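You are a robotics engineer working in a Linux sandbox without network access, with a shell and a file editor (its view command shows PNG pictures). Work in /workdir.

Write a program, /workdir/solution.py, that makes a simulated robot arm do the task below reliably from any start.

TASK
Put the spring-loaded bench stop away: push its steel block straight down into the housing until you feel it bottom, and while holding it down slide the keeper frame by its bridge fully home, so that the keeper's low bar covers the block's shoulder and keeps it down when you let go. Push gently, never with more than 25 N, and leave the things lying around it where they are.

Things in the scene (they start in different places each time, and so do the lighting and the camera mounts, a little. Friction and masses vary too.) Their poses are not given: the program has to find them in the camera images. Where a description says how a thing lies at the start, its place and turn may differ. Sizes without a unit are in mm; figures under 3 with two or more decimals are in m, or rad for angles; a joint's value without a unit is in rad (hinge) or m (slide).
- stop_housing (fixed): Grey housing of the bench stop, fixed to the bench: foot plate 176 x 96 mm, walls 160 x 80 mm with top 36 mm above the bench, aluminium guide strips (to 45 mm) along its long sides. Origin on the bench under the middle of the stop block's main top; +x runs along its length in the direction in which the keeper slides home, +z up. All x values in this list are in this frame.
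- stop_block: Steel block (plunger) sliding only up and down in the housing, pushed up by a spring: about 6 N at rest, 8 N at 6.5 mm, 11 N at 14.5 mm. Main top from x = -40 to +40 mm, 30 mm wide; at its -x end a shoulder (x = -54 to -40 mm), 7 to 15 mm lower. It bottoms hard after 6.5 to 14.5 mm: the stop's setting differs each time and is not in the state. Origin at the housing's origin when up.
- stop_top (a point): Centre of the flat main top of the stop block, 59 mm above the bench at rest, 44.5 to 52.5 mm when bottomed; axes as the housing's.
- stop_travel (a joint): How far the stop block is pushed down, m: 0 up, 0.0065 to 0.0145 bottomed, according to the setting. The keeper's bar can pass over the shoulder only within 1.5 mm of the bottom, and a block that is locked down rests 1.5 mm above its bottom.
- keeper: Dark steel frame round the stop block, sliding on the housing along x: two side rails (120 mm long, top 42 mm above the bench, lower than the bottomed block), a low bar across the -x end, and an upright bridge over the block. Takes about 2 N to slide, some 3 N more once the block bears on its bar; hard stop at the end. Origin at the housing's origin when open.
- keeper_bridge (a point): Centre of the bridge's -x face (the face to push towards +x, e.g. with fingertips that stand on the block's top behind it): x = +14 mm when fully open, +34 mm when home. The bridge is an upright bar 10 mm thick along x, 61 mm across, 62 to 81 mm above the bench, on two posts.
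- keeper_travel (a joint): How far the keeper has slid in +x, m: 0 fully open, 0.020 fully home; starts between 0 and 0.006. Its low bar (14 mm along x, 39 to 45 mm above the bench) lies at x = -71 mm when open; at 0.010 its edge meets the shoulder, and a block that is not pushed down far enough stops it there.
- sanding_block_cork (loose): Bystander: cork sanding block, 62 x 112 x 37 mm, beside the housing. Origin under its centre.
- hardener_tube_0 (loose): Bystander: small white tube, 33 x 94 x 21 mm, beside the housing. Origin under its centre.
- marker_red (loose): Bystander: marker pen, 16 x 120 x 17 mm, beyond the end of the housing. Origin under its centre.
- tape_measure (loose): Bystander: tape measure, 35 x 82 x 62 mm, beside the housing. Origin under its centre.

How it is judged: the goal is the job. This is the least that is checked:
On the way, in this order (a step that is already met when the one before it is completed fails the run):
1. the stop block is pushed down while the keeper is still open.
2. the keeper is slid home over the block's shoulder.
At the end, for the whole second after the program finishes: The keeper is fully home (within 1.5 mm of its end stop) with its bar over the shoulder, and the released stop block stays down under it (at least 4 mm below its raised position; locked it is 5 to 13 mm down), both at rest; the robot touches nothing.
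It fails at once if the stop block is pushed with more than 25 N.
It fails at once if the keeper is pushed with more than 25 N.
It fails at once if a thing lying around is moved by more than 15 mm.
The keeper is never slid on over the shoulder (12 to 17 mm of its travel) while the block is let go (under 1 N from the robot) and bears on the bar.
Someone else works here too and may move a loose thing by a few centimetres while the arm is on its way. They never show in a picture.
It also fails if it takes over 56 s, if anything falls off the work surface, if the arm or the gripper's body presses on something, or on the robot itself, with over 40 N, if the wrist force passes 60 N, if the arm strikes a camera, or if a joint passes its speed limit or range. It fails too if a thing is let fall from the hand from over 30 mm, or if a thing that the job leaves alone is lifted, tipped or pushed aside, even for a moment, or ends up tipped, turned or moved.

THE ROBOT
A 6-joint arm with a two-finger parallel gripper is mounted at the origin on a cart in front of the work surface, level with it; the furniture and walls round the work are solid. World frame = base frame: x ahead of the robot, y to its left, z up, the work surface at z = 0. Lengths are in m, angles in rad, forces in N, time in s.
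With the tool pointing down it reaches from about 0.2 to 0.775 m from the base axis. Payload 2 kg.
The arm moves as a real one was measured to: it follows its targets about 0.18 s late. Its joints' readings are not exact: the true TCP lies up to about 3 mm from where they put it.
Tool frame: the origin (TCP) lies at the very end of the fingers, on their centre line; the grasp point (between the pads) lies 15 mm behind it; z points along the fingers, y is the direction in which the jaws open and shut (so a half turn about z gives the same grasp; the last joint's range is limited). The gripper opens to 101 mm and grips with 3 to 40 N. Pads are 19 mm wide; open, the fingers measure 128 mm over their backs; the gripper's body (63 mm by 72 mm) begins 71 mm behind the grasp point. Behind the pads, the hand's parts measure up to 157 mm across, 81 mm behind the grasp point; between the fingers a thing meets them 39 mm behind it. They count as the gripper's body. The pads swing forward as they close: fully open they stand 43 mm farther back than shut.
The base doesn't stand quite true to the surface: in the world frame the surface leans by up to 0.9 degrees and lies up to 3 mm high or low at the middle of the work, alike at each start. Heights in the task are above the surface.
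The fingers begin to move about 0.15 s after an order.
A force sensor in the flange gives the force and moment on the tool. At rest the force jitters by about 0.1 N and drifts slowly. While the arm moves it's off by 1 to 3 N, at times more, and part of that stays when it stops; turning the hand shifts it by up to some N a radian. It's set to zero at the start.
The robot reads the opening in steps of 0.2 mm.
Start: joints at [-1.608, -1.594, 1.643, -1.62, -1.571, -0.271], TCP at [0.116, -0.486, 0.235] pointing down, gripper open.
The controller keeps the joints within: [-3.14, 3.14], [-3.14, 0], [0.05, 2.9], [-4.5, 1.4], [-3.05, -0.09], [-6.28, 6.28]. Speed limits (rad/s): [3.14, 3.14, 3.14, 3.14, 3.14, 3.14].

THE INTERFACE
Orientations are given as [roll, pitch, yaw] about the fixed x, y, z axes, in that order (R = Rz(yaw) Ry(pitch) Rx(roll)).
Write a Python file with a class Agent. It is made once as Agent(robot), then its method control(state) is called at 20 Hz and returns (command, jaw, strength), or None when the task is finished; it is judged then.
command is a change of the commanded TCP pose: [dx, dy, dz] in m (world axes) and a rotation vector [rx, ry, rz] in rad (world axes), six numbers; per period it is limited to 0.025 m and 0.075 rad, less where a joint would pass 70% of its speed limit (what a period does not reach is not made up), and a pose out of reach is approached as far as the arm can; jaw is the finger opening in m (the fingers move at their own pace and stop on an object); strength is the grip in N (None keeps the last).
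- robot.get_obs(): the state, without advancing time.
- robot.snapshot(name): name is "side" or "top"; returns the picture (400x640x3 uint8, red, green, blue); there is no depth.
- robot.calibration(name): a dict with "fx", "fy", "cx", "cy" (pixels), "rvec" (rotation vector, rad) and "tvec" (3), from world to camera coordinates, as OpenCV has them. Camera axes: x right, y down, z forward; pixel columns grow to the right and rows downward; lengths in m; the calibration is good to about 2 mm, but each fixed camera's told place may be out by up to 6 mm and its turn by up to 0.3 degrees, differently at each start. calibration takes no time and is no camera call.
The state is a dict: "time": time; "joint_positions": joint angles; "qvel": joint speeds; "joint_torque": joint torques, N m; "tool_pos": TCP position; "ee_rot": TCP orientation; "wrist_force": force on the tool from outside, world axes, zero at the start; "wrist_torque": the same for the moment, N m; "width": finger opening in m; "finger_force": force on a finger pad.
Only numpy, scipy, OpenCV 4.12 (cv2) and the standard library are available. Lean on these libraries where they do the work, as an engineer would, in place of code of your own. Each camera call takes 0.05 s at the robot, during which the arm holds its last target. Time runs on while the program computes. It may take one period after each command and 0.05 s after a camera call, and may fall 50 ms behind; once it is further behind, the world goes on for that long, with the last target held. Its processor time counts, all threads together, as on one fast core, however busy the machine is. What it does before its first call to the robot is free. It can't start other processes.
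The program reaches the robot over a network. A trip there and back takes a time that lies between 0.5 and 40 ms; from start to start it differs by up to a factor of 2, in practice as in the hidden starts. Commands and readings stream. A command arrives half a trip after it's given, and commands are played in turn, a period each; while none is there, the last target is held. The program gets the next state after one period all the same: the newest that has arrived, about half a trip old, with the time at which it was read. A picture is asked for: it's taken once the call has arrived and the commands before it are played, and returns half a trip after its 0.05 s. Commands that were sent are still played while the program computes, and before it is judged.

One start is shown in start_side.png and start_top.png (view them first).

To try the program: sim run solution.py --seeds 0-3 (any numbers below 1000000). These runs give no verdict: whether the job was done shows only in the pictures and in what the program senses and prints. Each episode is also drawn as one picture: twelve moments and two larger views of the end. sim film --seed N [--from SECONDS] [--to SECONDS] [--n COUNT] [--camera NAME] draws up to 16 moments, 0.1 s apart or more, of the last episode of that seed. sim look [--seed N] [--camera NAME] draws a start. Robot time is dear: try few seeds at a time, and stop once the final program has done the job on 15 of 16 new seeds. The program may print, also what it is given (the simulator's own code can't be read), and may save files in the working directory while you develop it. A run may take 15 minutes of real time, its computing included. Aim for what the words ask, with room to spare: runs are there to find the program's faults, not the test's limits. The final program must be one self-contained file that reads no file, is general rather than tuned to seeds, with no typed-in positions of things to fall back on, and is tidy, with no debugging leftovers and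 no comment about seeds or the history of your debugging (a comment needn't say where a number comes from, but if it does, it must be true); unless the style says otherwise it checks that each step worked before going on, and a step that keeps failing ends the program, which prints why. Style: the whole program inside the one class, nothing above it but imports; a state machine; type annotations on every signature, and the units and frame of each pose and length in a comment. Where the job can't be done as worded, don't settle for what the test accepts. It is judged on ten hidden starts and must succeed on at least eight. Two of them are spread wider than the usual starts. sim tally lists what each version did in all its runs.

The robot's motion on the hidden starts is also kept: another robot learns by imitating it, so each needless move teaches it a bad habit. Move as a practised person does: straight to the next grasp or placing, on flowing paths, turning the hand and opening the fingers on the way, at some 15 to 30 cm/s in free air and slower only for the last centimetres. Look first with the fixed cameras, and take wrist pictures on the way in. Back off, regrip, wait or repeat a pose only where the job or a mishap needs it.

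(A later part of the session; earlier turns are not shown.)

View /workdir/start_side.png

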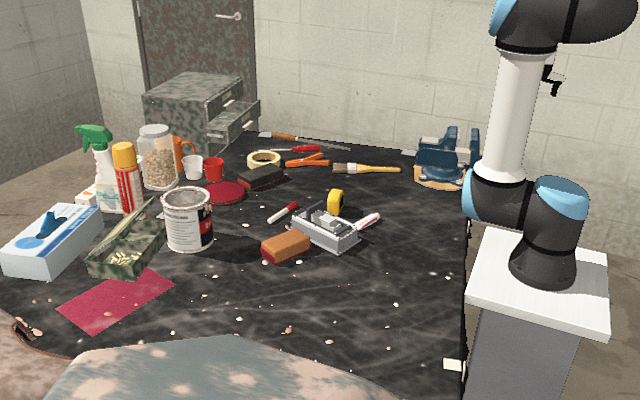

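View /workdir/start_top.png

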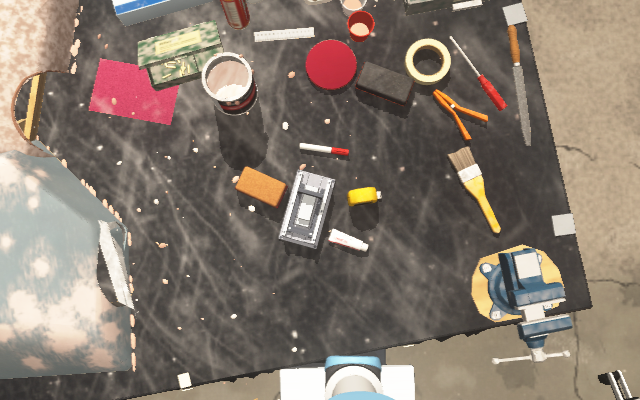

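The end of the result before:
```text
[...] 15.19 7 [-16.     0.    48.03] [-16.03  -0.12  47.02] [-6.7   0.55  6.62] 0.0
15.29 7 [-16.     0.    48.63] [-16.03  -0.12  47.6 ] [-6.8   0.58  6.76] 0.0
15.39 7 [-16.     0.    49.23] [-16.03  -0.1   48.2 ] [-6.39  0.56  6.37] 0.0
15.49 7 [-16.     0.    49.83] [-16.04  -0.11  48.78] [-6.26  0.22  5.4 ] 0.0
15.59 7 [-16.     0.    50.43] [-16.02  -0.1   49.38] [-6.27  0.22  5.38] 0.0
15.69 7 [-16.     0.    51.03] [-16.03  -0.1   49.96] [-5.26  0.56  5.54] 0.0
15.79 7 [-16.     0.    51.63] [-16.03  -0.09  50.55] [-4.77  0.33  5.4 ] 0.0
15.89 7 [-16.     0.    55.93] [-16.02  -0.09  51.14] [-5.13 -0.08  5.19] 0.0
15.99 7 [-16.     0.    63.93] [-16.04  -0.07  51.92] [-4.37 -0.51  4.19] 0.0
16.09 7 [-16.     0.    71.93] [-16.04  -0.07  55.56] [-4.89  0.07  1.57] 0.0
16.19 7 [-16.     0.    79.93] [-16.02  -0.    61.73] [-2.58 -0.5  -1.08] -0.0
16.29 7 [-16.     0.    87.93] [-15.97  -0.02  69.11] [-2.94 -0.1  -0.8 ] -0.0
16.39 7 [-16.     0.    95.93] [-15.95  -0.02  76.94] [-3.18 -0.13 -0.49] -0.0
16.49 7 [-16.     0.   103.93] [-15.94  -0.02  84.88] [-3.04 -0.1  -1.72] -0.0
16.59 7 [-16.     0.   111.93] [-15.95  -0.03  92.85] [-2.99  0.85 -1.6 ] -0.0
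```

```bash
cd /workdir; cat > solution.py <<'E'
from itertools import product
from typing import Any, Callable, Optional

import cv2
import numpy as np
from scipy.interpolate import BPoly
from scipy.spatial.transform import Rotation


class Agent:
    """Puts the bench stop away with the tips of the shut fingers.

    States: look -> approach -> touch -> press -> slide -> release -> leave.
    A contact step that fails leads through back_off to approach again.

    Lengths are in m, angles in rad, forces in N and time in s unless noted.
    World frame: the robot's base. Housing frame: on the bench under the middle
    of the block's top, +x the way the keeper slides home, +z up.
    A housing pose is [x, y, yaw] (m, m, rad) in the world frame.
    """

    PERIOD = 0.05  # s
    LAG = 0.2  # s, from a target to the reading that shows it reached
    MAX_TRIES = 3
    LAST_RETRY = 34.0  # s, later than this another try would not end in time

    # The stop as boxes in drawing order, keeper at its mean starting travel:
    # x range, y range, z range (mm, housing frame) and grey level of the top.
    BOXES = (
        ((-98, 78), (-48, 48), (0, 4), 190),  # foot plate
        ((-90, 70), (-40, 40), (4, 36), 205),  # walls
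        ((-77, 43), (-30.5, -20), (36, 42), 115),  # keeper rails
        ((-77, 43), (20, 30.5), (36, 42), 115),
        ((-75, -61), (-30.5, 30.5), (39, 45), 115),  # low bar
        ((-90, 70), (-40, -31), (42, 45), 255),  # guide strips
        ((-90, 70), (31, 40), (42, 45), 255),
        ((-54, -40), (-15, 15), (42, 48), 240),  # shoulder
        ((-40, 40), (-15, 15), (42, 59), 240),  # block
        ((17, 27), (-30.5, 30.5), (62, 81), 115),  # bridge
    )
    BENCH_GREY = 60
    PLANE_Z = 0.045  # m, world: pictures are compared on this level plane
    HALF_VIEW = 140  # mm, housing frame: half the side of a 1 mm per pixel view
    MIN_TOP_MATCH = 0.7  # correlation of picture and model
    MIN_SIDE_MATCH = 0.6
    CAMERA_ERROR = 0.004  # m, typical error across a line of sight
    BENCH_ERROR = 0.0025  # m, typical error of the bench's world z

    # Places of the TCP, m, housing frame.
    LAND_X = -0.013  # on the block, clear of the bridge
    SHOULDER_X = 0.0145  # the keeper's bar meets the shoulder
    HOME_X = 0.0245  # the keeper is home
    X_MARGIN = 0.010  # uncertainty of these places
    TOP_Z = 0.059  # top of the raised block
    Z_MARGIN = 0.008  # uncertainty of that height
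    CLEAR_Z = 0.105  # above the bridge

    # Distances along world z, m.
    MIN_TRAVEL = 0.0065  # of the block
    MAX_TRAVEL = 0.0145
    EASE = 0.0004  # off the hard bottom, so the pads drag under the spring's load only
    LOCK_TEST = 0.0035  # above the bottom, where a locked block no longer follows

    # TCP speeds, m/s. The arm is stiff and late, so they set the force at a hard stop.
    FREE_SPEED = 0.28
    TOUCH_SPEED = 0.012
    BOTTOM_SPEED = 0.002
    SLIDE_SPEED = 0.012
    HOME_SPEED = 0.004
    ACCELERATION = 0.5  # m/s^2, in free air
    SLIDE_ACCELERATION = 0.02  # m/s^2, on the block
    TURN_SPEED = 1.4  # rad/s

    # Forces, N.
    TOUCH_FORCE = 2.5  # the block is met
    BOTTOM_FORCE = 7.5  # least force at the bottom
    BOTTOM_RISE = 1.8  # sudden rise that marks the bottom
    HOME_RISE = 3.5  # sudden rise that marks the keeper's stop
    MAX_FORCE = 22.0  # a step is broken off above this

    def __init__(self, robot: Any) -> None:
        cv2.setNumThreads(1)
        self.robot = robot
        self.state: Optional[Callable[[], None]] = self.look
        self.failures = 0
        self.time = 0.0
        self.pose = np.zeros(3)  # housing pose
        self.ahead = np.zeros(3)  # the housing's +x as a unit vector, world
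        self.tcp = np.zeros(3)  # measured TCP, m, world
        self.target: Optional[np.ndarray] = None  # commanded TCP, m, world
        self.attitude = Rotation.identity()  # commanded tool orientation, world
        self.turn = np.zeros(3)  # turn still to be commanded, rotation vector, rad, world
        self.path_turn = np.zeros(3)  # whole turn along the path, likewise
        self.path = np.zeros((0, 3))  # free-air path of the TCP, m, world
        self.arc = np.zeros(0)  # m along the path, for each of its points
        self.progress = 0.0  # m along the path
        self.speed = 0.0  # commanded TCP speed, m/s
        self.bias = np.zeros(3)  # force reading without contact, N, world
        self.force = np.zeros(3)  # contact force on the tool, N, world
        self.forces: list[np.ndarray] = []  # self.force since the state began
        self.tcps: list[np.ndarray] = []  # self.tcp since the state began
        self.targets: list[np.ndarray] = []  # self.target since the state began
        self.top_z = 0.0  # TCP on the raised block, m, world
        self.bottom_z = 0.0  # TCP on the bottomed block, m, world
        self.hold_z = 0.0  # TCP while sliding, m, world
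        self.spring = 0.0  # spring force just above the bottom, N

    def control(self, state: dict[str, Any]) -> Optional[tuple[np.ndarray, float, float]]:
        """Runs the current state for one period and sends the change of target."""
        if self.state is None:
            return None
        self.time = state["time"]
        self.tcp = np.array(state["tool_pos"])
        self.force = state["wrist_force"] - self.bias
        if self.target is None:
            self.target = self.tcp.copy()
            self.attitude = Rotation.from_euler("xyz", state["ee_rot"])
        before = self.target.copy()
        self.forces.append(self.force)
        self.tcps.append(self.tcp)
        self.targets.append(before)

        self.state()

        turn = np.clip(self.turn, -self.TURN_SPEED * self.PERIOD, self.TURN_SPEED * self.PERIOD)
        self.turn -= turn
        self.attitude = Rotation.from_rotvec(turn) * self.attitude
        return np.r_[self.target - before, turn], 0.0, 40.0  # fingers firmly shut

    def enter(self, state: Optional[Callable[[], None]]) -> None:
        """Changes state; None ends the program."""
        self.state = state
        self.forces, self.tcps, self.targets = [], [], []

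    def fail(self, reason: str) -> None:
        """Reports a failed contact step and lifts the fingers clear."""
        self.failures += 1
        print(f"Try {self.failures} failed: {reason}.")
        self.plan_lift()
        self.enter(self.back_off)

    # ---- States ----

    def look(self) -> None:
        """Finds the housing with the fixed cameras."""
        pose = self.locate()
        if pose is None:
            self.failures += 1
            if self.failures >= self.MAX_TRIES:
                print("Giving up: the bench stop is not to be found in the top picture.")
                self.enter(None)
            return
        self.pose = pose
        self.ahead = np.array([np.cos(pose[2]), np.sin(pose[2]), 0.0])
        self.plan_approach()
        self.enter(self.approach)

    def approach(self) -> None:
        """Sweeps to just above the block, and zeroes the force on the slow last stretch."""
        if self.follow_path(self.TOUCH_SPEED):
            self.bias = self.bias + np.mean(self.forces[-8:], axis=0)
            self.enter(self.touch)

    def touch(self) -> None:
        """Goes down until the block's spring is felt."""
        self.target[2] -= self.TOUCH_SPEED * self.PERIOD
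        if len(self.forces) > 1 and min(self.force[2], self.forces[-2][2]) > self.TOUCH_FORCE:
            self.top_z = self.tcps[-2][2]
            self.enter(self.press)
        elif self.tcp[2] < self.TOP_Z - self.Z_MARGIN - 0.002:
            self.fail("the block was not felt where it was seen")

    def press(self) -> None:
        """Pushes the block down, creeping wherever it may bottom, until the force jumps."""
        depth = self.top_z - self.tcp[2]  # m
        spring = self.earlier(self.forces)[2]
        bottomed = self.force[2] > max(spring + self.BOTTOM_RISE, self.BOTTOM_FORCE)
        if bottomed and depth > self.MIN_TRAVEL - 0.002:
            self.spring, self.bottom_z = spring, self.tcp[2]
            self.hold_z = self.bottom_z + self.EASE
            behind = self.earlier(self.tcps)[2] - self.earlier(self.targets)[2]  # m
            give = behind - self.BOTTOM_SPEED * self.LAG  # m, the arm yields to the spring
            self.target[2] = self.hold_z - give
            self.speed = 0.0
            self.enter(self.slide)
        elif np.linalg.norm(self.force) > self.MAX_FORCE:
            self.fail("the block does not give way")
        elif depth > self.MAX_TRAVEL + self.Z_MARGIN:
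            self.fail("the block's bottom was not felt")
        else:
            free = self.target[2] - (self.top_z - self.MIN_TRAVEL + 0.0005)  # m, surely unstopped
            self.speed = np.clip(free / 0.1, self.BOTTOM_SPEED, self.TOUCH_SPEED)
            self.target[2] -= self.speed * self.PERIOD

    def slide(self) -> None:
        """Holds the block down and pushes the bridge ahead until the keeper stops hard."""
        x = (self.tcp[:2] - self.pose[:2]) @ self.ahead[:2]  # m, housing frame
        rise = (self.earlier(self.forces) - self.force) @ self.ahead
        pace = (self.tcp - self.tcps[-3:][0]) @ self.ahead / (2 * self.PERIOD)  # m/s
        may_stop = x > self.SHOULDER_X - self.X_MARGIN
        if may_stop and rise > self.HOME_RISE and pace < 0.5 * self.HOME_SPEED:
            self.target -= self.ahead * ((self.target - self.tcp) @ self.ahead)
            self.enter(self.release)
        elif max(self.force[2], -self.force @ self.ahead) > self.MAX_FORCE:
            self.fail("sliding takes too much force")
        elif x > self.HOME_X + 1.5 * self.X_MARGIN:
            self.fail("the keeper's end stop was not felt")
        else:
            wanted = self.HOME_SPEED if may_stop else self.SLIDE_SPEED
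            step = self.SLIDE_ACCELERATION * self.PERIOD
            self.speed += np.clip(wanted - self.speed, -step, step)
            self.target += self.ahead * self.speed * self.PERIOD
            self.hold_down()

    def release(self) -> None:
        """Lets the block up, away from the bridge, and feels whether it stays behind."""
        self.speed = self.TOUCH_SPEED
        self.target += (np.array([0.0, 0.0, 1.0]) - 0.3 * self.ahead) * self.speed * self.PERIOD
        if self.tcp[2] < self.bottom_z + self.LOCK_TEST:
            return
        if self.force[2] > 0.5 * self.spring:
            self.fail("the block came up again, so the keeper is not over its shoulder")
        else:
            self.plan_lift()
            self.enter(self.leave)

    def leave(self) -> None:
        """Lifts the hand clear and ends."""
        if self.follow_path(0.0):
            print("Done: the keeper is home and the block stays down.")
            self.enter(None)

    def back_off(self) -> None:
        """Lifts the hand clear after a failed step, then tries again or gives up."""
        if not self.follow_path(0.0):
            return
        if self.failures >= self.MAX_TRIES or self.time > self.LAST_RETRY:
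            print("Giving up: no tries or no time left after the failure above.")
            self.enter(None)
        else:
            self.plan_approach()
            self.enter(self.approach)

    # ---- Motion and touch ----

    @staticmethod
    def earlier(history: list[np.ndarray]) -> np.ndarray:
        """The median of a recorded vector 0.2 to 0.5 s ago, or its first value."""
        return np.median(history[-11:-4] or history[:1], axis=0)

    def hold_down(self) -> None:
        """Servos the measured height, and yields if the block is rubbed onto its bottom."""
        if len(self.tcps) * self.PERIOD <= self.LAG:
            return  # the easing-off does not show in the readings yet
        excess = np.clip(self.force[2] - self.spring - 2.5, 0.0, 6.0)  # N
        relief = 1e-5 * excess  # m
        self.hold_z = min(self.hold_z + relief / 2, self.bottom_z + 2.5 * self.EASE)
        self.target[2] += 0.12 * (self.hold_z - self.tcp[2]) + relief

    def plan_approach(self) -> None:
        """Plans a sweep that stays high over the clutter and comes straight down on the block."""
        start = self.target
        end = self.to_world(self.pose, np.array([self.LAND_X, 0.0, self.TOP_Z + self.Z_MARGIN]))
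        above = np.r_[end[:2], start[2]]  # m, world
        # The fingers stand side by side across the block, whichever way turns the wrist less.
        swing = np.arctan2(end[1], end[0]) - np.arctan2(start[1], start[0])
        carried = self.attitude.as_euler("xyz")[2] + swing
        yaw = self.pose[2] + np.pi * np.round((carried - self.pose[2]) / np.pi)
        self.plan_path([start, 0.4 * start + 0.6 * above, above, above, end], yaw - carried + swing)

    def plan_lift(self) -> None:
        """Plans a rise to above the bridge, leaning away from it."""
        start = np.r_[self.target[:2], max(self.target[2], self.tcp[2])]  # m, world
        self.plan_path([start, np.r_[start[:2], self.CLEAR_Z] - 0.01 * self.ahead], 0.0)

    def plan_path(self, points: list[np.ndarray], turn: float) -> None:
        """Sets a Bezier path from its control points (m, world), with a turn about z (rad)."""
        self.path = BPoly(np.array(points)[:, None], [0, 1])(np.linspace(0, 1, 200))
        self.arc = np.r_[0.0, np.cumsum(np.linalg.norm(np.diff(self.path, axis=0), axis=1))]
        self.path_turn = np.array([0.0, 0.0, turn])
        self.progress = 0.0

    def follow_path(self, end_speed: float) -> bool:
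        """Moves on along the path, braking to end_speed (m/s); true at its end."""
        length = self.arc[-1]
        left = max(length - self.progress - self.speed * self.PERIOD, 0.0)  # m
        braking = np.sqrt(end_speed**2 + self.ACCELERATION * left)
        self.speed = min(self.FREE_SPEED, self.speed + self.ACCELERATION * self.PERIOD, braking)
        reached = min(self.progress + self.speed * self.PERIOD, length)
        # The turn eases in and out and is over before the last tenth of the path.
        phase = np.minimum(np.array([self.progress, reached]) / (0.9 * length), 1.0)
        self.turn += self.path_turn * np.diff(phase**2 * (3 - 2 * phase))
        self.progress = reached
        self.target = np.array([np.interp(reached, self.arc, axis) for axis in self.path.T])
        return reached >= length

    # ---- Vision ----

    def locate(self) -> Optional[np.ndarray]:
        """The housing pose from both cameras, or None if the top one does not show the stop."""
        top, side = self.take_picture("top"), self.take_picture("side")
        fits = [self.refine(top, guess, cv2.MOTION_EUCLIDEAN) for guess in self.search(top)]
        match, pose = fits[int(fits[1][0] > fits[0][0])]
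        if match < self.MIN_TOP_MATCH:
            return None
        match, side_pose = self.refine(side, pose, cv2.MOTION_TRANSLATION)
        if match < self.MIN_SIDE_MATCH:
            return pose
        # The point nearest to both lines of sight and to the expected height
        # averages out the cameras' mounting errors.
        rows = [np.array([[0.0, 0.0, 1.0]]) / self.BENCH_ERROR]
        values = [np.array([self.PLANE_Z]) / self.BENCH_ERROR]
        for picture, seen in ((top, pose), (side, side_pose)):
            ray = np.r_[seen[:2], self.PLANE_Z] - picture["eye"]  # m, world
            rows.append((np.eye(3) - np.outer(ray, ray) / (ray @ ray)) / self.CAMERA_ERROR)
            values.append(rows[-1] @ picture["eye"])
        point = np.linalg.lstsq(np.vstack(rows), np.concatenate(values), rcond=None)[0]
        return np.r_[point[:2], pose[2]]

    def take_picture(self, name: str) -> dict[str, np.ndarray]:
        """A grey picture with colours dark, its projection matrix and its eye point (m, world)."""
        grey = self.robot.snapshot(name).min(axis=2).astype(np.float32)
        camera = self.robot.calibration(name)
        rotation = Rotation.from_rotvec(camera["rvec"]).as_matrix()
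        lens = np.array([[camera["fx"], 0, camera["cx"]], [0, camera["fy"], camera["cy"]], [0, 0, 1]])
        return {
            "grey": grey,
            "projection": lens @ np.c_[rotation, camera["tvec"]],
            "eye": -rotation.T @ camera["tvec"],
        }

    def search(self, picture: dict[str, np.ndarray]) -> list[np.ndarray]:
        """The best rough housing pose ahead of the robot, and the best one facing the other way."""
        cell, half = 0.004, 26  # m per pixel; half the template's side in pixels
        corner = np.array([0.05, -0.65, 0.0])  # pose of the searched area, like a housing pose
        area = self.rectify(picture, corner, cell / 2, 0, (450, 650))
        area = cv2.pyrDown(area)
        model = cv2.GaussianBlur(self.draw(np.array([0, 0, picture["eye"][2]])), (0, 0), 1.5)
        matches, poses = [], []
        for degrees in range(-180, 180, 6):
            warp = cv2.getRotationMatrix2D((self.HALF_VIEW,) * 2, -degrees, 0.001 / cell)
            warp[:, 2] -= self.HALF_VIEW - half
            template = cv2.warpAffine(model, warp, (2 * half + 1,) * 2, borderValue=self.BENCH_GREY)
            _, match, _, at = cv2.minMaxLoc(cv2.matchTemplate(area, template, cv2.TM_CCOEFF_NORMED))
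            matches.append(match)
            poses.append(corner + np.r_[(np.array(at) + half) * cell, np.radians(degrees)])
        best = poses[np.argmax(matches)]
        opposed = np.cos(np.array(poses)[:, 2] - best[2]) < 0
        return [best, poses[np.argmax(np.where(opposed, matches, -1))]]

    def refine(
        self, picture: dict[str, np.ndarray], pose: np.ndarray, motion: int
    ) -> tuple[float, np.ndarray]:
        """Aligns the drawn model with a picture; returns the correlation and the housing pose."""
        half = self.HALF_VIEW
        size = (2 * half + 1,) * 2
        rows, columns = slice(half - 56, half + 57), slice(half - 106, half + 87)  # round the foot
        mask = np.zeros(size, np.uint8)
        mask[rows, columns] = 1
        reach = 32  # mm, of the first shift
        stop = (cv2.TERM_CRITERIA_COUNT | cv2.TERM_CRITERIA_EPS, 20, 1e-4)
        for first in (True, False):
            view = self.rectify(picture, pose, 0.001, half, size)
            eye = Rotation.from_euler("z", -pose[2]).apply(picture["eye"] - np.r_[pose[:2], 0])
            model = self.draw(eye)
            warp = np.eye(2, 3, dtype=np.float32)
            if first:
                near = view[rows.start - reach : rows.stop + reach,
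                            columns.start - reach : columns.stop + reach]
                scores = cv2.matchTemplate(near, model[rows, columns], cv2.TM_CCOEFF_NORMED)
                warp[:, 2] = np.array(cv2.minMaxLoc(scores)[3]) - reach
            try:
                match, warp = cv2.findTransformECC(model, view, warp, motion, stop, mask, 3)
            except cv2.error:  # the alignment did not converge
                return 0.0, pose
            shift = (warp @ [half, half, 1] - half) / 1000  # m, housing frame
            origin = self.to_world(pose, np.r_[shift, 0])
            pose = np.r_[origin[:2], pose[2] + np.arctan2(warp[1, 0], warp[0, 0])]
        return match, pose

    def rectify(
        self, picture: dict[str, np.ndarray], pose: np.ndarray, cell: float, origin: int,
        size: tuple[int, ...],
    ) -> np.ndarray:
        """The picture laid on the level plane, cell m per pixel, pose at pixel (origin, origin)."""
        axes = Rotation.from_euler("z", pose[2]).as_matrix()[:, :2] * cell
        corner = self.to_world(pose, np.array([-origin * cell, -origin * cell, self.PLANE_Z]))
        homography = picture["projection"] @ np.vstack([np.c_[axes, corner], [0, 0, 1]])
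        flags = cv2.INTER_LINEAR | cv2.WARP_INVERSE_MAP
        return cv2.warpPerspective(
            picture["grey"], homography, size, flags=flags, borderMode=cv2.BORDER_REPLICATE
        )

    def draw(self, eye: np.ndarray) -> np.ndarray:
        """The model as seen from eye (m, housing frame) on the level plane, 1 mm per pixel."""
        image = np.full((2 * self.HALF_VIEW + 1,) * 2, self.BENCH_GREY, np.uint8)
        for xs, ys, zs, grey in self.BOXES:
            rays = np.array(list(product(xs, ys, zs))) / 1000 - eye  # m, housing frame
            flat = eye[:2] + rays[:, :2] * (self.PLANE_Z - eye[2]) / rays[:, 2:]
            pixels = np.round((flat * 1000 + self.HALF_VIEW) * 16).astype(np.int32)
            for corners, shade in ((pixels, 0.6 * grey), (pixels[1::2].copy(), grey)):  # sides, top
                cv2.fillConvexPoly(image, cv2.convexHull(corners), shade, shift=4)
        return cv2.GaussianBlur(image.astype(np.float32), (0, 0), 1.2)

    @staticmethod
    def to_world(pose: np.ndarray, point: np.ndarray) -> np.ndarray:
        """A point (m) from the frame of a housing pose into the world frame."""
        return Rotation.from_euler("z", pose[2]).apply(point) + np.r_[pose[:2], 0.0]
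E
cat > offline.py <<'E'
import pickle,glob,time,numpy as np
from solution import Agent
class R:
    def __init__(s,d): s.d=d
    def snapshot(s,n): return s.d[n][0]
    def calibration(s,n): return s.d[n][1]
class A(Agent):
    def refine(s,*a):
        r=super().refine(*a); s.m.append(r); return r
if __name__=='__main__':
  for f in sorted(glob.glob('data/s*.pkl')):
    a=A(R(pickle.load(open(f,'rb'))));a.m=[];t=time.time();p=a.locate()
    b=max(a.m[:2],key=lambda x:x[0])[1]
    print(p.round(4),[round(m[0],2) for m in a.m],((a.m[2][1]-b)*1e3).round(1),((p-b)*1e3).round(1),round(time.time()-t,2))
E
cat > tail.py <<'E'

import pickle as _p
_B=Agent
class Agent(_B):
    def __init__(s,r): super().__init__(r); s.L=[]; s.m=[]
    def refine(s,*a):
        r=super().refine(*a); s.m.append(round(r[0],2)); return r
    def control(s,st):
        n=s.state.__name__ if s.state else None
        r=super().control(st)
        if r is not None:
            s.L.append((st['time'],n,s.target.copy(),s.tcp,s.force)); return r
        M=Rotation.from_euler('z',-s.pose[2]).as_matrix();o=np.r_[s.pose[:2],0]
        L=[(t,n,M@(c-o)*1e3,M@(p-o)*1e3,M@f) for t,n,c,p,f in s.L]
        name='logs/%d_%d.pkl'%(s.pose[0]*1e3,s.pose[1]*1e3);_p.dump(L,open('/workdir/'+name,'wb'))
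        S=[l for l in L if l[1]=='slide'];Q=[l for l in L if l[1]=='release']
        print(name,'yaw %.2f'%s.pose[2],s.m,'top %.1f travel %.1f spring %.1f'%(s.top_z*1e3,(s.top_z-s.bottom_z)*1e3,s.spring))
        if Q:
          z=[l[3][2]-s.bottom_z*1e3 for l in S[20:]]
          print('|F| bottom %.1f slide %.1f; Fx slide %.1f end %.1f |F|end %.1f; endx %.1f; z %.2f..%.2f; Frel %.1f'%(max(np.linalg.norm(l[4]) for l in S[:6]),max(np.linalg.norm(l[4]) for l in S[6:-5]),-S[-9][4][0],max(-l[4][0] for l in Q),max(np.linalg.norm(l[4]) for l in Q),S[-1][3][0],min(z),max(z),Q[-1][4][2]))
E
cat > show.py <<'E'
import pickle,sys,numpy as np
np.set_printoptions(suppress=True,precision=2)
for i,l in enumerate(pickle.load(open(sys.argv[1],'rb'))):
    if l[3][2]<85 and i%int(sys.argv[2])==0: print('%.2f'%l[0],*l[1:])
E
mkdir -p logs; python3 offline.py; cat solution.py tail.py > dev.py; sim run dev.py --seeds 3; python3 show.py logs/*.pkl 2
```

```text
[ 0.6168 -0.0359 -0.9081] [0.92, 0.77, 0.77] [-14.7  24.1   0. ] [-2.8  2.8  0. ] 0.23
[0.4886 0.0108 0.9535] [0.87, 0.78, 0.77] [ 1.2 -4.5  0. ] [ 0.1 -0.7  0. ] 0.18
[ 0.4779  0.0677 -0.4708] [0.89, 0.8, 0.82] [-2.3 17.2  0. ] [0.8 3.4 0. ] 0.21
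[ 0.5929 -0.0379  0.159 ] [0.92, 0.78, 0.75] [ 1.8 -0.4  0. ] [0.7 0.2 0. ] 0.26
[ 0.5891  0.0057 -0.6784] [0.91, 0.78, 0.74] [ 0.8 13.   0. ] [2.2 2.8 0. ] 0.24
[ 0.6211  0.1525 -0.4367] [0.87, 0.71, 0.68] [-2.   6.4  0. ] [0.1 1.3 0. ] 0.23
[ 0.6129 -0.0193 -0.4955] [0.92, 0.76, 0.78] [-1.7  6.3  0. ] [0.2 1.1 0. ] 0.2
[ 0.4488  0.0844 -0.4257] [0.93, 0.82, 0.73] [-2.3  6.9  0. ] [-0.3  1.2  0. ] 0.17
[0.4994 0.1222 0.4814] [0.92, 0.81, 0.82] [-0.4 -7.2  0. ] [-1.  -1.6  0. ] 0.18
[0.6033 0.0697 0.2775] [0.88, 0.73, 0.75] [-14.3  26.    0. ] [-2.5  4.1  0. ] 0.22
[ 0.624   0.0296 -0.2057] [0.91, 0.79, 0.74] [-4.6 17.9  0. ] [0.7 3.1 0. ] 0.18
[ 0.4745  0.0227 -0.9228] [0.9, 0.81, 0.77] [18.3  1.6  0. ] [8.5 2.4 0. ] 0.17
seed 3: ran (19.41 s, 0.16 s of it while the program computed)
  peaks (forces smoothed over 0.04 s; joint_speed as a share of its limit): {'wrist_N': 21.23, 'joint_speed': 0.21}
  printed:
    Done: the keeper is home and the block stays down.
    logs/592_-37.pkl yaw 0.16 [0.92, 0.78, 0.75] top 57.9 travel 14.4 spring 9.7
    |F| bottom 15.3 slide 15.0; Fx slide 10.8 end 17.5 |F|end 21.9; endx 25.3; z 0.36..0.43; Frel 0.1
seed 3 drawn, picture: /workdir/pics/film_14_3.png
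1 run
3.79 approach [-13.    -0.    68.28] [-13.03  -0.03  79.64] [-2.46  0.24 -0.84]
3.89 approach [-13.   0.  67.] [-13.04  -0.    73.82] [-2.62  0.43 -0.54]
3.99 touch [-13.    0.   65.8] [-13.03   0.01  70.14] [ 0.54 -0.18 -0.26]
4.09 touch [-13.    0.   64.6] [-13.03   0.01  67.94] [-0.67 -0.05  0.87]
4.19 touch [-13.    0.   63.4] [-13.01   0.    66.41] [ 0.14 -0.03  0.14]
4.29 touch [-13.    0.   62.2] [-13.01  -0.    65.1 ] [ 0.13 -0.22  0.28]
4.39 touch [-13.   0.  61.] [-13.    -0.    63.88] [-1.01 -0.66  0.33]
4.49 touch [-13.    0.   59.8] [-13.     0.    62.67] [-0.7  -0.27  0.95]
4.59 touch [-13.    0.   58.6] [-13.     0.    61.46] [-0.2  -0.73  0.7 ]
4.69 touch [-13.    0.   57.4] [-13.    -0.    60.26] [-0.22  0.08  0.24]
4.79 touch [-13.    0.   56.2] [-13.01  -0.    59.06] [-0.28  0.17  0.28]
4.89 touch [-13.   0.  55.] [-13.01  -0.    57.86] [-0.82  1.06  3.56]
4.99 press [-13.    0.   53.8] [-12.98  -0.02  56.87] [-3.    0.91  4.18]
5.09 press [-13.    0.   52.6] [-12.97  -0.04  55.74] [-1.76  0.21  5.12]
5.19 press [-13.     0.    52.04] [-12.98  -0.04  54.57] [-2.09  0.94  5.34]
5.29 press [-13.     0.    51.84] [-12.99  -0.05  53.46] [-2.22  1.13  5.32]
5.39 press [-13.     0.    51.64] [-12.98  -0.05  52.76] [-2.65  0.74  6.07]
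5.49 press [-13.     0.    51.44] [-12.99  -0.05  52.38] [-2.43  0.55  6.07]
5.59 press [-13.     0.    51.24] [-12.97  -0.06  52.13] [-2.36  0.77  6.29]
5.69 press [-13.     0.    51.04] [-12.98  -0.06  51.9 ] [-2.44  0.65  6.33]
5.79 press [-13.     0.    50.84] [-12.98  -0.06  51.7 ] [-2.18  0.67  6.69]
5.89 press [-13.     0.    50.64] [-12.98  -0.06  51.49] [-2.33  0.89  6.54]
5.99 press [-13.     0.    50.44] [-12.98  -0.06  51.29] [-2.55  0.82  6.62]
6.09 press [-13.     0.    50.24] [-12.98  -0.06  51.1 ] [-2.52  1.05  6.88]
6.19 press [-13.     0.    50.04] [-12.98  -0.05  50.9 ] [-2.22  1.22  7.22]
6.29 press [-13.     0.    49.84] [-12.99  -0.05  50.7 ] [-2.48  1.03  7.41]
6.39 press [-13.     0.    49.64] [-12.99  -0.07  50.51] [-2.57  1.15  7.35]
6.49 press [-13.     0.    49.44] [-12.98  -0.07  50.32] [-2.68  1.02  7.66]
6.59 press [-13.     0.    49.24] [-12.98  -0.06  50.13] [-2.59  1.28  8.09]
6.69 press [-13.     0.    49.04] [-12.98  -0.07  49.93] [-3.04  1.53  8.19]
6.79 press [-13.     0.    48.84] [-12.98  -0.07  49.73] [-3.    1.49  8.3 ]
6.89 press [-13.     0.    48.64] [-12.98  -0.06  49.54] [-3.18  1.24  8.09]
6.99 press [-13.     0.    48.44] [-12.99  -0.07  49.34] [-3.35  1.04  8.17]
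7.09 press [-13.     0.    48.24] [-12.98  -0.07  49.14] [-3.49  0.78  8.49]
7.19 press [-13.     0.    48.04] [-12.98  -0.08  48.94] [-3.71  0.91  8.32]
7.29 press [-13.     0.    47.84] [-12.98  -0.07  48.75] [-3.87  0.6   8.21]
7.39 press [-13.     0.    47.64] [-12.98  -0.07  48.56] [-3.89  0.79  8.35]
7.49 press [-13.     0.    47.44] [-12.98  -0.08  48.37] [-4.05  0.54  8.16]
7.59 press [-13.     0.    47.24] [-12.99  -0.07  48.16] [-3.91  0.4   8.28]
7.69 press [-13.     0.    47.04] [-12.99  -0.07  47.97] [-3.87  0.72  8.37]
7.79 press [-13.     0.    46.84] [-12.99  -0.07  47.76] [-3.89  0.84  8.3 ]
7.89 press [-13.     0.    46.64] [-12.98  -0.08  47.59] [-3.89  0.86  8.37]
7.99 press [-13.     0.    46.44] [-12.98  -0.08  47.38] [-3.86  0.92  8.51]
8.09 press [-13.     0.    46.24] [-12.99  -0.08  47.17] [-3.94  0.74  8.81]
8.19 press [-13.     0.    46.04] [-12.99  -0.08  46.98] [-4.1   0.27  8.49]
8.29 press [-13.     0.    45.84] [-12.98  -0.09  46.79] [-4.01  0.71  8.56]
8.39 press [-13.     0.    45.64] [-12.99  -0.08  46.59] [-4.12  0.31  8.79]
8.49 press [-13.     0.    45.44] [-12.98  -0.09  46.4 ] [-4.37  0.63  8.43]
8.59 press [-13.     0.    45.24] [-12.99  -0.08  46.19] [-4.07  0.83  8.36]
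8.69 press [-13.     0.    45.04] [-12.99  -0.09  46.01] [-4.23  1.08  8.63]
8.79 press [-13.     0.    44.84] [-12.98  -0.09  45.81] [-4.2   1.32  8.77]
8.89 press [-13.     0.    44.64] [-12.98  -0.09  45.62] [-4.22  1.33  8.63]
8.99 press [-13.     0.    44.44] [-12.99  -0.09  45.42] [-4.12  1.39  8.87]
9.09 press [-13.     0.    44.24] [-12.98  -0.09  45.23] [-4.46  1.42  8.92]
9.19 press [-13.     0.    44.04] [-12.99  -0.09  45.02] [-4.58  1.24  9.11]
9.29 press [-13.     0.    43.84] [-12.99  -0.09  44.83] [-4.87  1.33  9.36]
9.39 press [-13.     0.    43.64] [-12.99  -0.1   44.64] [-5.02  1.31  9.02]
9.49 press [-13.     0.    43.44] [-12.99  -0.08  44.43] [-4.95  1.27  9.4 ]
9.59 press [-13.     0.    43.24] [-12.99  -0.09  44.25] [-5.07  1.27  9.72]
9.69 press [-13.     0.    43.04] [-12.98  -0.1   44.05] [-4.89  1.36  9.72]
9.79 press [-13.     0.    42.84] [-12.99  -0.09  43.84] [-4.84  1.38  9.88]
9.89 press [-13.     0.    42.64] [-12.99  -0.1   43.65] [-4.88  1.16 10.09]
9.99 press [-13.     0.    43.36] [-12.98  -0.1   43.47] [-5.74  1.54 11.8 ]
10.09 slide [-12.85   0.    43.36] [-12.98  -0.11  43.47] [-6.1   1.85 12.81]
10.19 slide [-12.5    0.    43.36] [-12.99  -0.09  43.58] [-4.73  1.23  9.4 ]
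10.29 slide [-11.95   0.    43.41] [-12.94  -0.09  43.7 ] [-5.59  0.67  9.26]
10.39 slide [-11.2    0.    43.45] [-12.87  -0.09  43.7 ] [-8.09  1.07  9.88]
10.49 slide [-10.25   0.    43.5 ] [-12.7   -0.09  43.61] [-10.08   0.77  10.04]
10.59 slide [-9.1   0.   43.55] [-11.94  -0.14  43.66] [-8.91  0.96  8.94]
10.69 slide [-7.9   0.   43.59] [-11.08  -0.15  43.71] [-8.63  0.1   8.57]
10.79 slide [-6.7   0.   43.62] [-10.01  -0.19  43.77] [-8.7   0.24  8.71]
10.89 slide [-5.5   0.   43.63] [-8.86 -0.19 43.83] [-8.65  0.    8.88]
10.99 slide [-4.3  -0.   43.64] [-7.67 -0.22 43.86] [-8.42 -0.06  8.85]
11.09 slide [-3.1  -0.   43.64] [-6.49 -0.22 43.87] [-8.49 -0.24  8.46]
11.19 slide [-1.9  -0.   43.63] [-5.28 -0.22 43.88] [-8.4   0.28  8.86]
11.29 slide [-0.7  -0.   43.63] [-4.08 -0.23 43.89] [-9.11 -0.17  8.11]
11.39 slide [ 0.5  -0.   43.62] [-2.89 -0.24 43.89] [-8.95 -0.5   8.55]
11.49 slide [ 1.7  -0.   43.61] [-1.68 -0.24 43.9 ] [-9.32  0.    7.92]
11.59 slide [ 2.9  -0.   43.61] [-0.47 -0.23 43.9 ] [-9.18 -0.1   8.35]
11.69 slide [ 4.1 -0.  43.6] [ 0.71 -0.23 43.88] [-8.83  0.05  8.28]
11.79 slide [ 5.3 -0.  43.6] [ 1.92 -0.24 43.88] [-9.14 -0.43  8.46]
11.89 slide [ 6.5 -0.  43.6] [ 3.12 -0.25 43.88] [-8.41 -0.11  8.09]
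11.99 slide [ 7.7 -0.  43.6] [ 4.33 -0.23 43.88] [-8.2  -0.03  8.3 ]
12.09 slide [ 8.75 -0.   43.6 ] [ 5.37 -0.24 43.85] [-11.09  -0.01  10.12]
12.19 slide [ 9.6 -0.  43.6] [ 6.53 -0.25 43.86] [-10.5   -0.13   9.94]
12.29 slide [10.25 -0.   43.6 ] [ 7.6  -0.26 43.85] [-10.33  -0.11   9.83]
12.39 slide [10.7  -0.   43.61] [ 8.5  -0.25 43.85] [-10.6  -0.2  10.2]
12.49 slide [11.1  -0.   43.61] [ 9.24 -0.26 43.86] [-10.68  -0.13   9.6 ]
12.59 slide [11.5  -0.   43.61] [ 9.77 -0.28 43.87] [-10.6    0.34   9.12]
12.69 slide [11.9  -0.   43.61] [10.23 -0.28 43.87] [-10.95  -0.08   9.52]
12.79 slide [12.3  -0.   43.61] [10.65 -0.28 43.87] [-11.11  -0.13   9.9 ]
12.89 slide [12.7  -0.   43.61] [11.05 -0.28 43.87] [-11.09   0.     9.34]
12.99 slide [13.1  -0.   43.61] [11.44 -0.27 43.86] [-10.87   0.06   9.1 ]
13.09 slide [13.5  -0.   43.61] [11.85 -0.28 43.86] [-10.88   0.18   9.25]
13.19 slide [13.9  -0.   43.61] [12.25 -0.27 43.85] [-10.89  -0.2    9.22]
13.29 slide [14.3  -0.   43.61] [12.65 -0.28 43.86] [-11.11  -0.2    9.07]
13.39 slide [14.7  -0.   43.61] [13.05 -0.28 43.87] [-10.67  -0.14   8.69]
13.49 slide [15.1  -0.   43.61] [13.45 -0.29 43.87] [-10.46  -0.05   9.27]
13.59 slide [15.5   0.   43.61] [13.84 -0.29 43.86] [-10.42  -0.24   8.54]
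13.69 slide [15.9   0.   43.61] [14.25 -0.28 43.86] [-10.41  -0.04   9.48]
13.79 slide [16.3   0.   43.61] [14.64 -0.29 43.86] [-10.83  -0.14   9.85]
13.89 slide [16.7   0.   43.61] [15.04 -0.28 43.86] [-10.66  -0.13   9.46]
13.99 slide [17.1   0.   43.62] [15.43 -0.29 43.85] [-10.62  -0.07   9.72]
14.09 slide [17.5   0.   43.62] [15.84 -0.29 43.86] [-10.92   0.3    9.3 ]
14.19 slide [17.9   0.   43.62] [16.23 -0.29 43.86] [-10.58   0.24   9.54]
14.29 slide [18.3   0.   43.62] [16.62 -0.29 43.85] [-10.42   0.08   9.05]
14.39 slide [18.7   0.   43.62] [17.02 -0.29 43.86] [-10.68  -0.42   9.29]
14.49 slide [19.1   0.   43.63] [17.43 -0.29 43.85] [-10.56  -0.01   9.08]
14.59 slide [19.5   0.   43.63] [17.83 -0.29 43.86] [-11.25   0.05   9.18]
14.69 slide [19.9   0.   43.63] [18.22 -0.29 43.85] [-11.37   0.25   8.69]
14.79 slide [20.3   0.   43.63] [18.63 -0.29 43.86] [-11.52  -0.     8.67]
14.89 slide [20.7   0.   43.63] [19.02 -0.3  43.86] [-11.39   0.01   8.99]
14.99 slide [21.1   0.   43.64] [19.42 -0.3  43.86] [-11.37  -0.26   8.79]
15.09 slide [21.5   0.   43.64] [19.81 -0.3  43.85] [-11.5   -0.73   8.59]
15.19 slide [21.9   0.   43.64] [20.21 -0.3  43.86] [-10.82  -0.69   9.03]
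15.29 slide [22.3   0.   43.64] [20.62 -0.3  43.86] [-11.01  -0.67   9.43]
15.39 slide [22.7   0.   43.65] [21.01 -0.3  43.85] [-10.75  -0.68   9.27]
15.49 slide [23.1   0.   43.65] [21.41 -0.3  43.86] [-10.75  -1.     8.61]
15.59 slide [23.5   0.   43.65] [21.81 -0.29 43.87] [-10.8   -1.04   8.79]
15.69 slide [23.9   0.   43.65] [22.2  -0.3  43.85] [-10.02  -0.7    9.1 ]
15.79 slide [24.3   0.   43.65] [22.6  -0.31 43.86] [-9.63 -0.88  9.19]
15.89 slide [24.7   0.   43.65] [23.   -0.3  43.86] [-9.92 -1.26  9.23]
15.99 slide [25.1   0.   43.66] [23.4  -0.31 43.85] [-10.02  -1.33   9.3 ]
16.09 slide [25.5   0.   43.66] [23.8  -0.3  43.85] [-10.46  -1.17   8.57]
16.19 slide [25.9   0.   43.66] [24.19 -0.31 43.85] [-10.47  -1.31   9.14]
16.29 slide [26.3   0.   43.67] [24.59 -0.3  43.86] [-10.71  -1.02   9.45]
16.39 slide [26.7   0.   43.67] [24.99 -0.3  43.86] [-10.77  -1.22   9.35]
16.49 slide [27.1   0.   43.68] [25.23 -0.32 43.84] [-13.96  -0.81  11.26]
16.59 release [25.09  0.   44.28] [25.36 -0.32 43.83] [-17.48  -0.17  13.14]
16.69 release [24.73  0.   45.48] [25.21 -0.38 43.87] [-12.38  -1.33   8.46]
16.79 release [24.37  0.   46.68] [25.03 -0.33 44.44] [-6.91 -1.27  6.87]
16.89 release [24.01  0.   47.88] [24.88 -0.31 45.46] [-1.35 -1.    0.31]
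16.99 release [23.65  0.   49.08] [24.53 -0.03 46.3 ] [-0.12  0.1  -0.36]
17.09 release [23.29  0.   50.28] [24.16  0.   47.44] [0.43 0.18 0.05]
17.19 leave [22.4   0.   55.14] [23.79  0.01 48.61] [0.8  0.37 0.  ]
17.29 leave [20.61  0.   64.93] [23.3   0.03 50.26] [ 0.71 -0.3  -0.62]
17.39 leave [18.37  0.   77.22] [22.4   0.05 54.48] [-0.25  0.06 -0.9 ]
17.49 leave [16.57  0.   87.04] [20.94  0.02 62.62] [-0.01 -0.02 -1.87]
17.59 leave [15.2   0.   94.57] [19.2  -0.03 72.99] [ 0.45 -0.09 -0.55]
17.69 leave [14.23  0.   99.87] [17.49 -0.06 82.84] [ 0.27 -0.31  0.34]
```

View /workdir/pics/film_14_3.png

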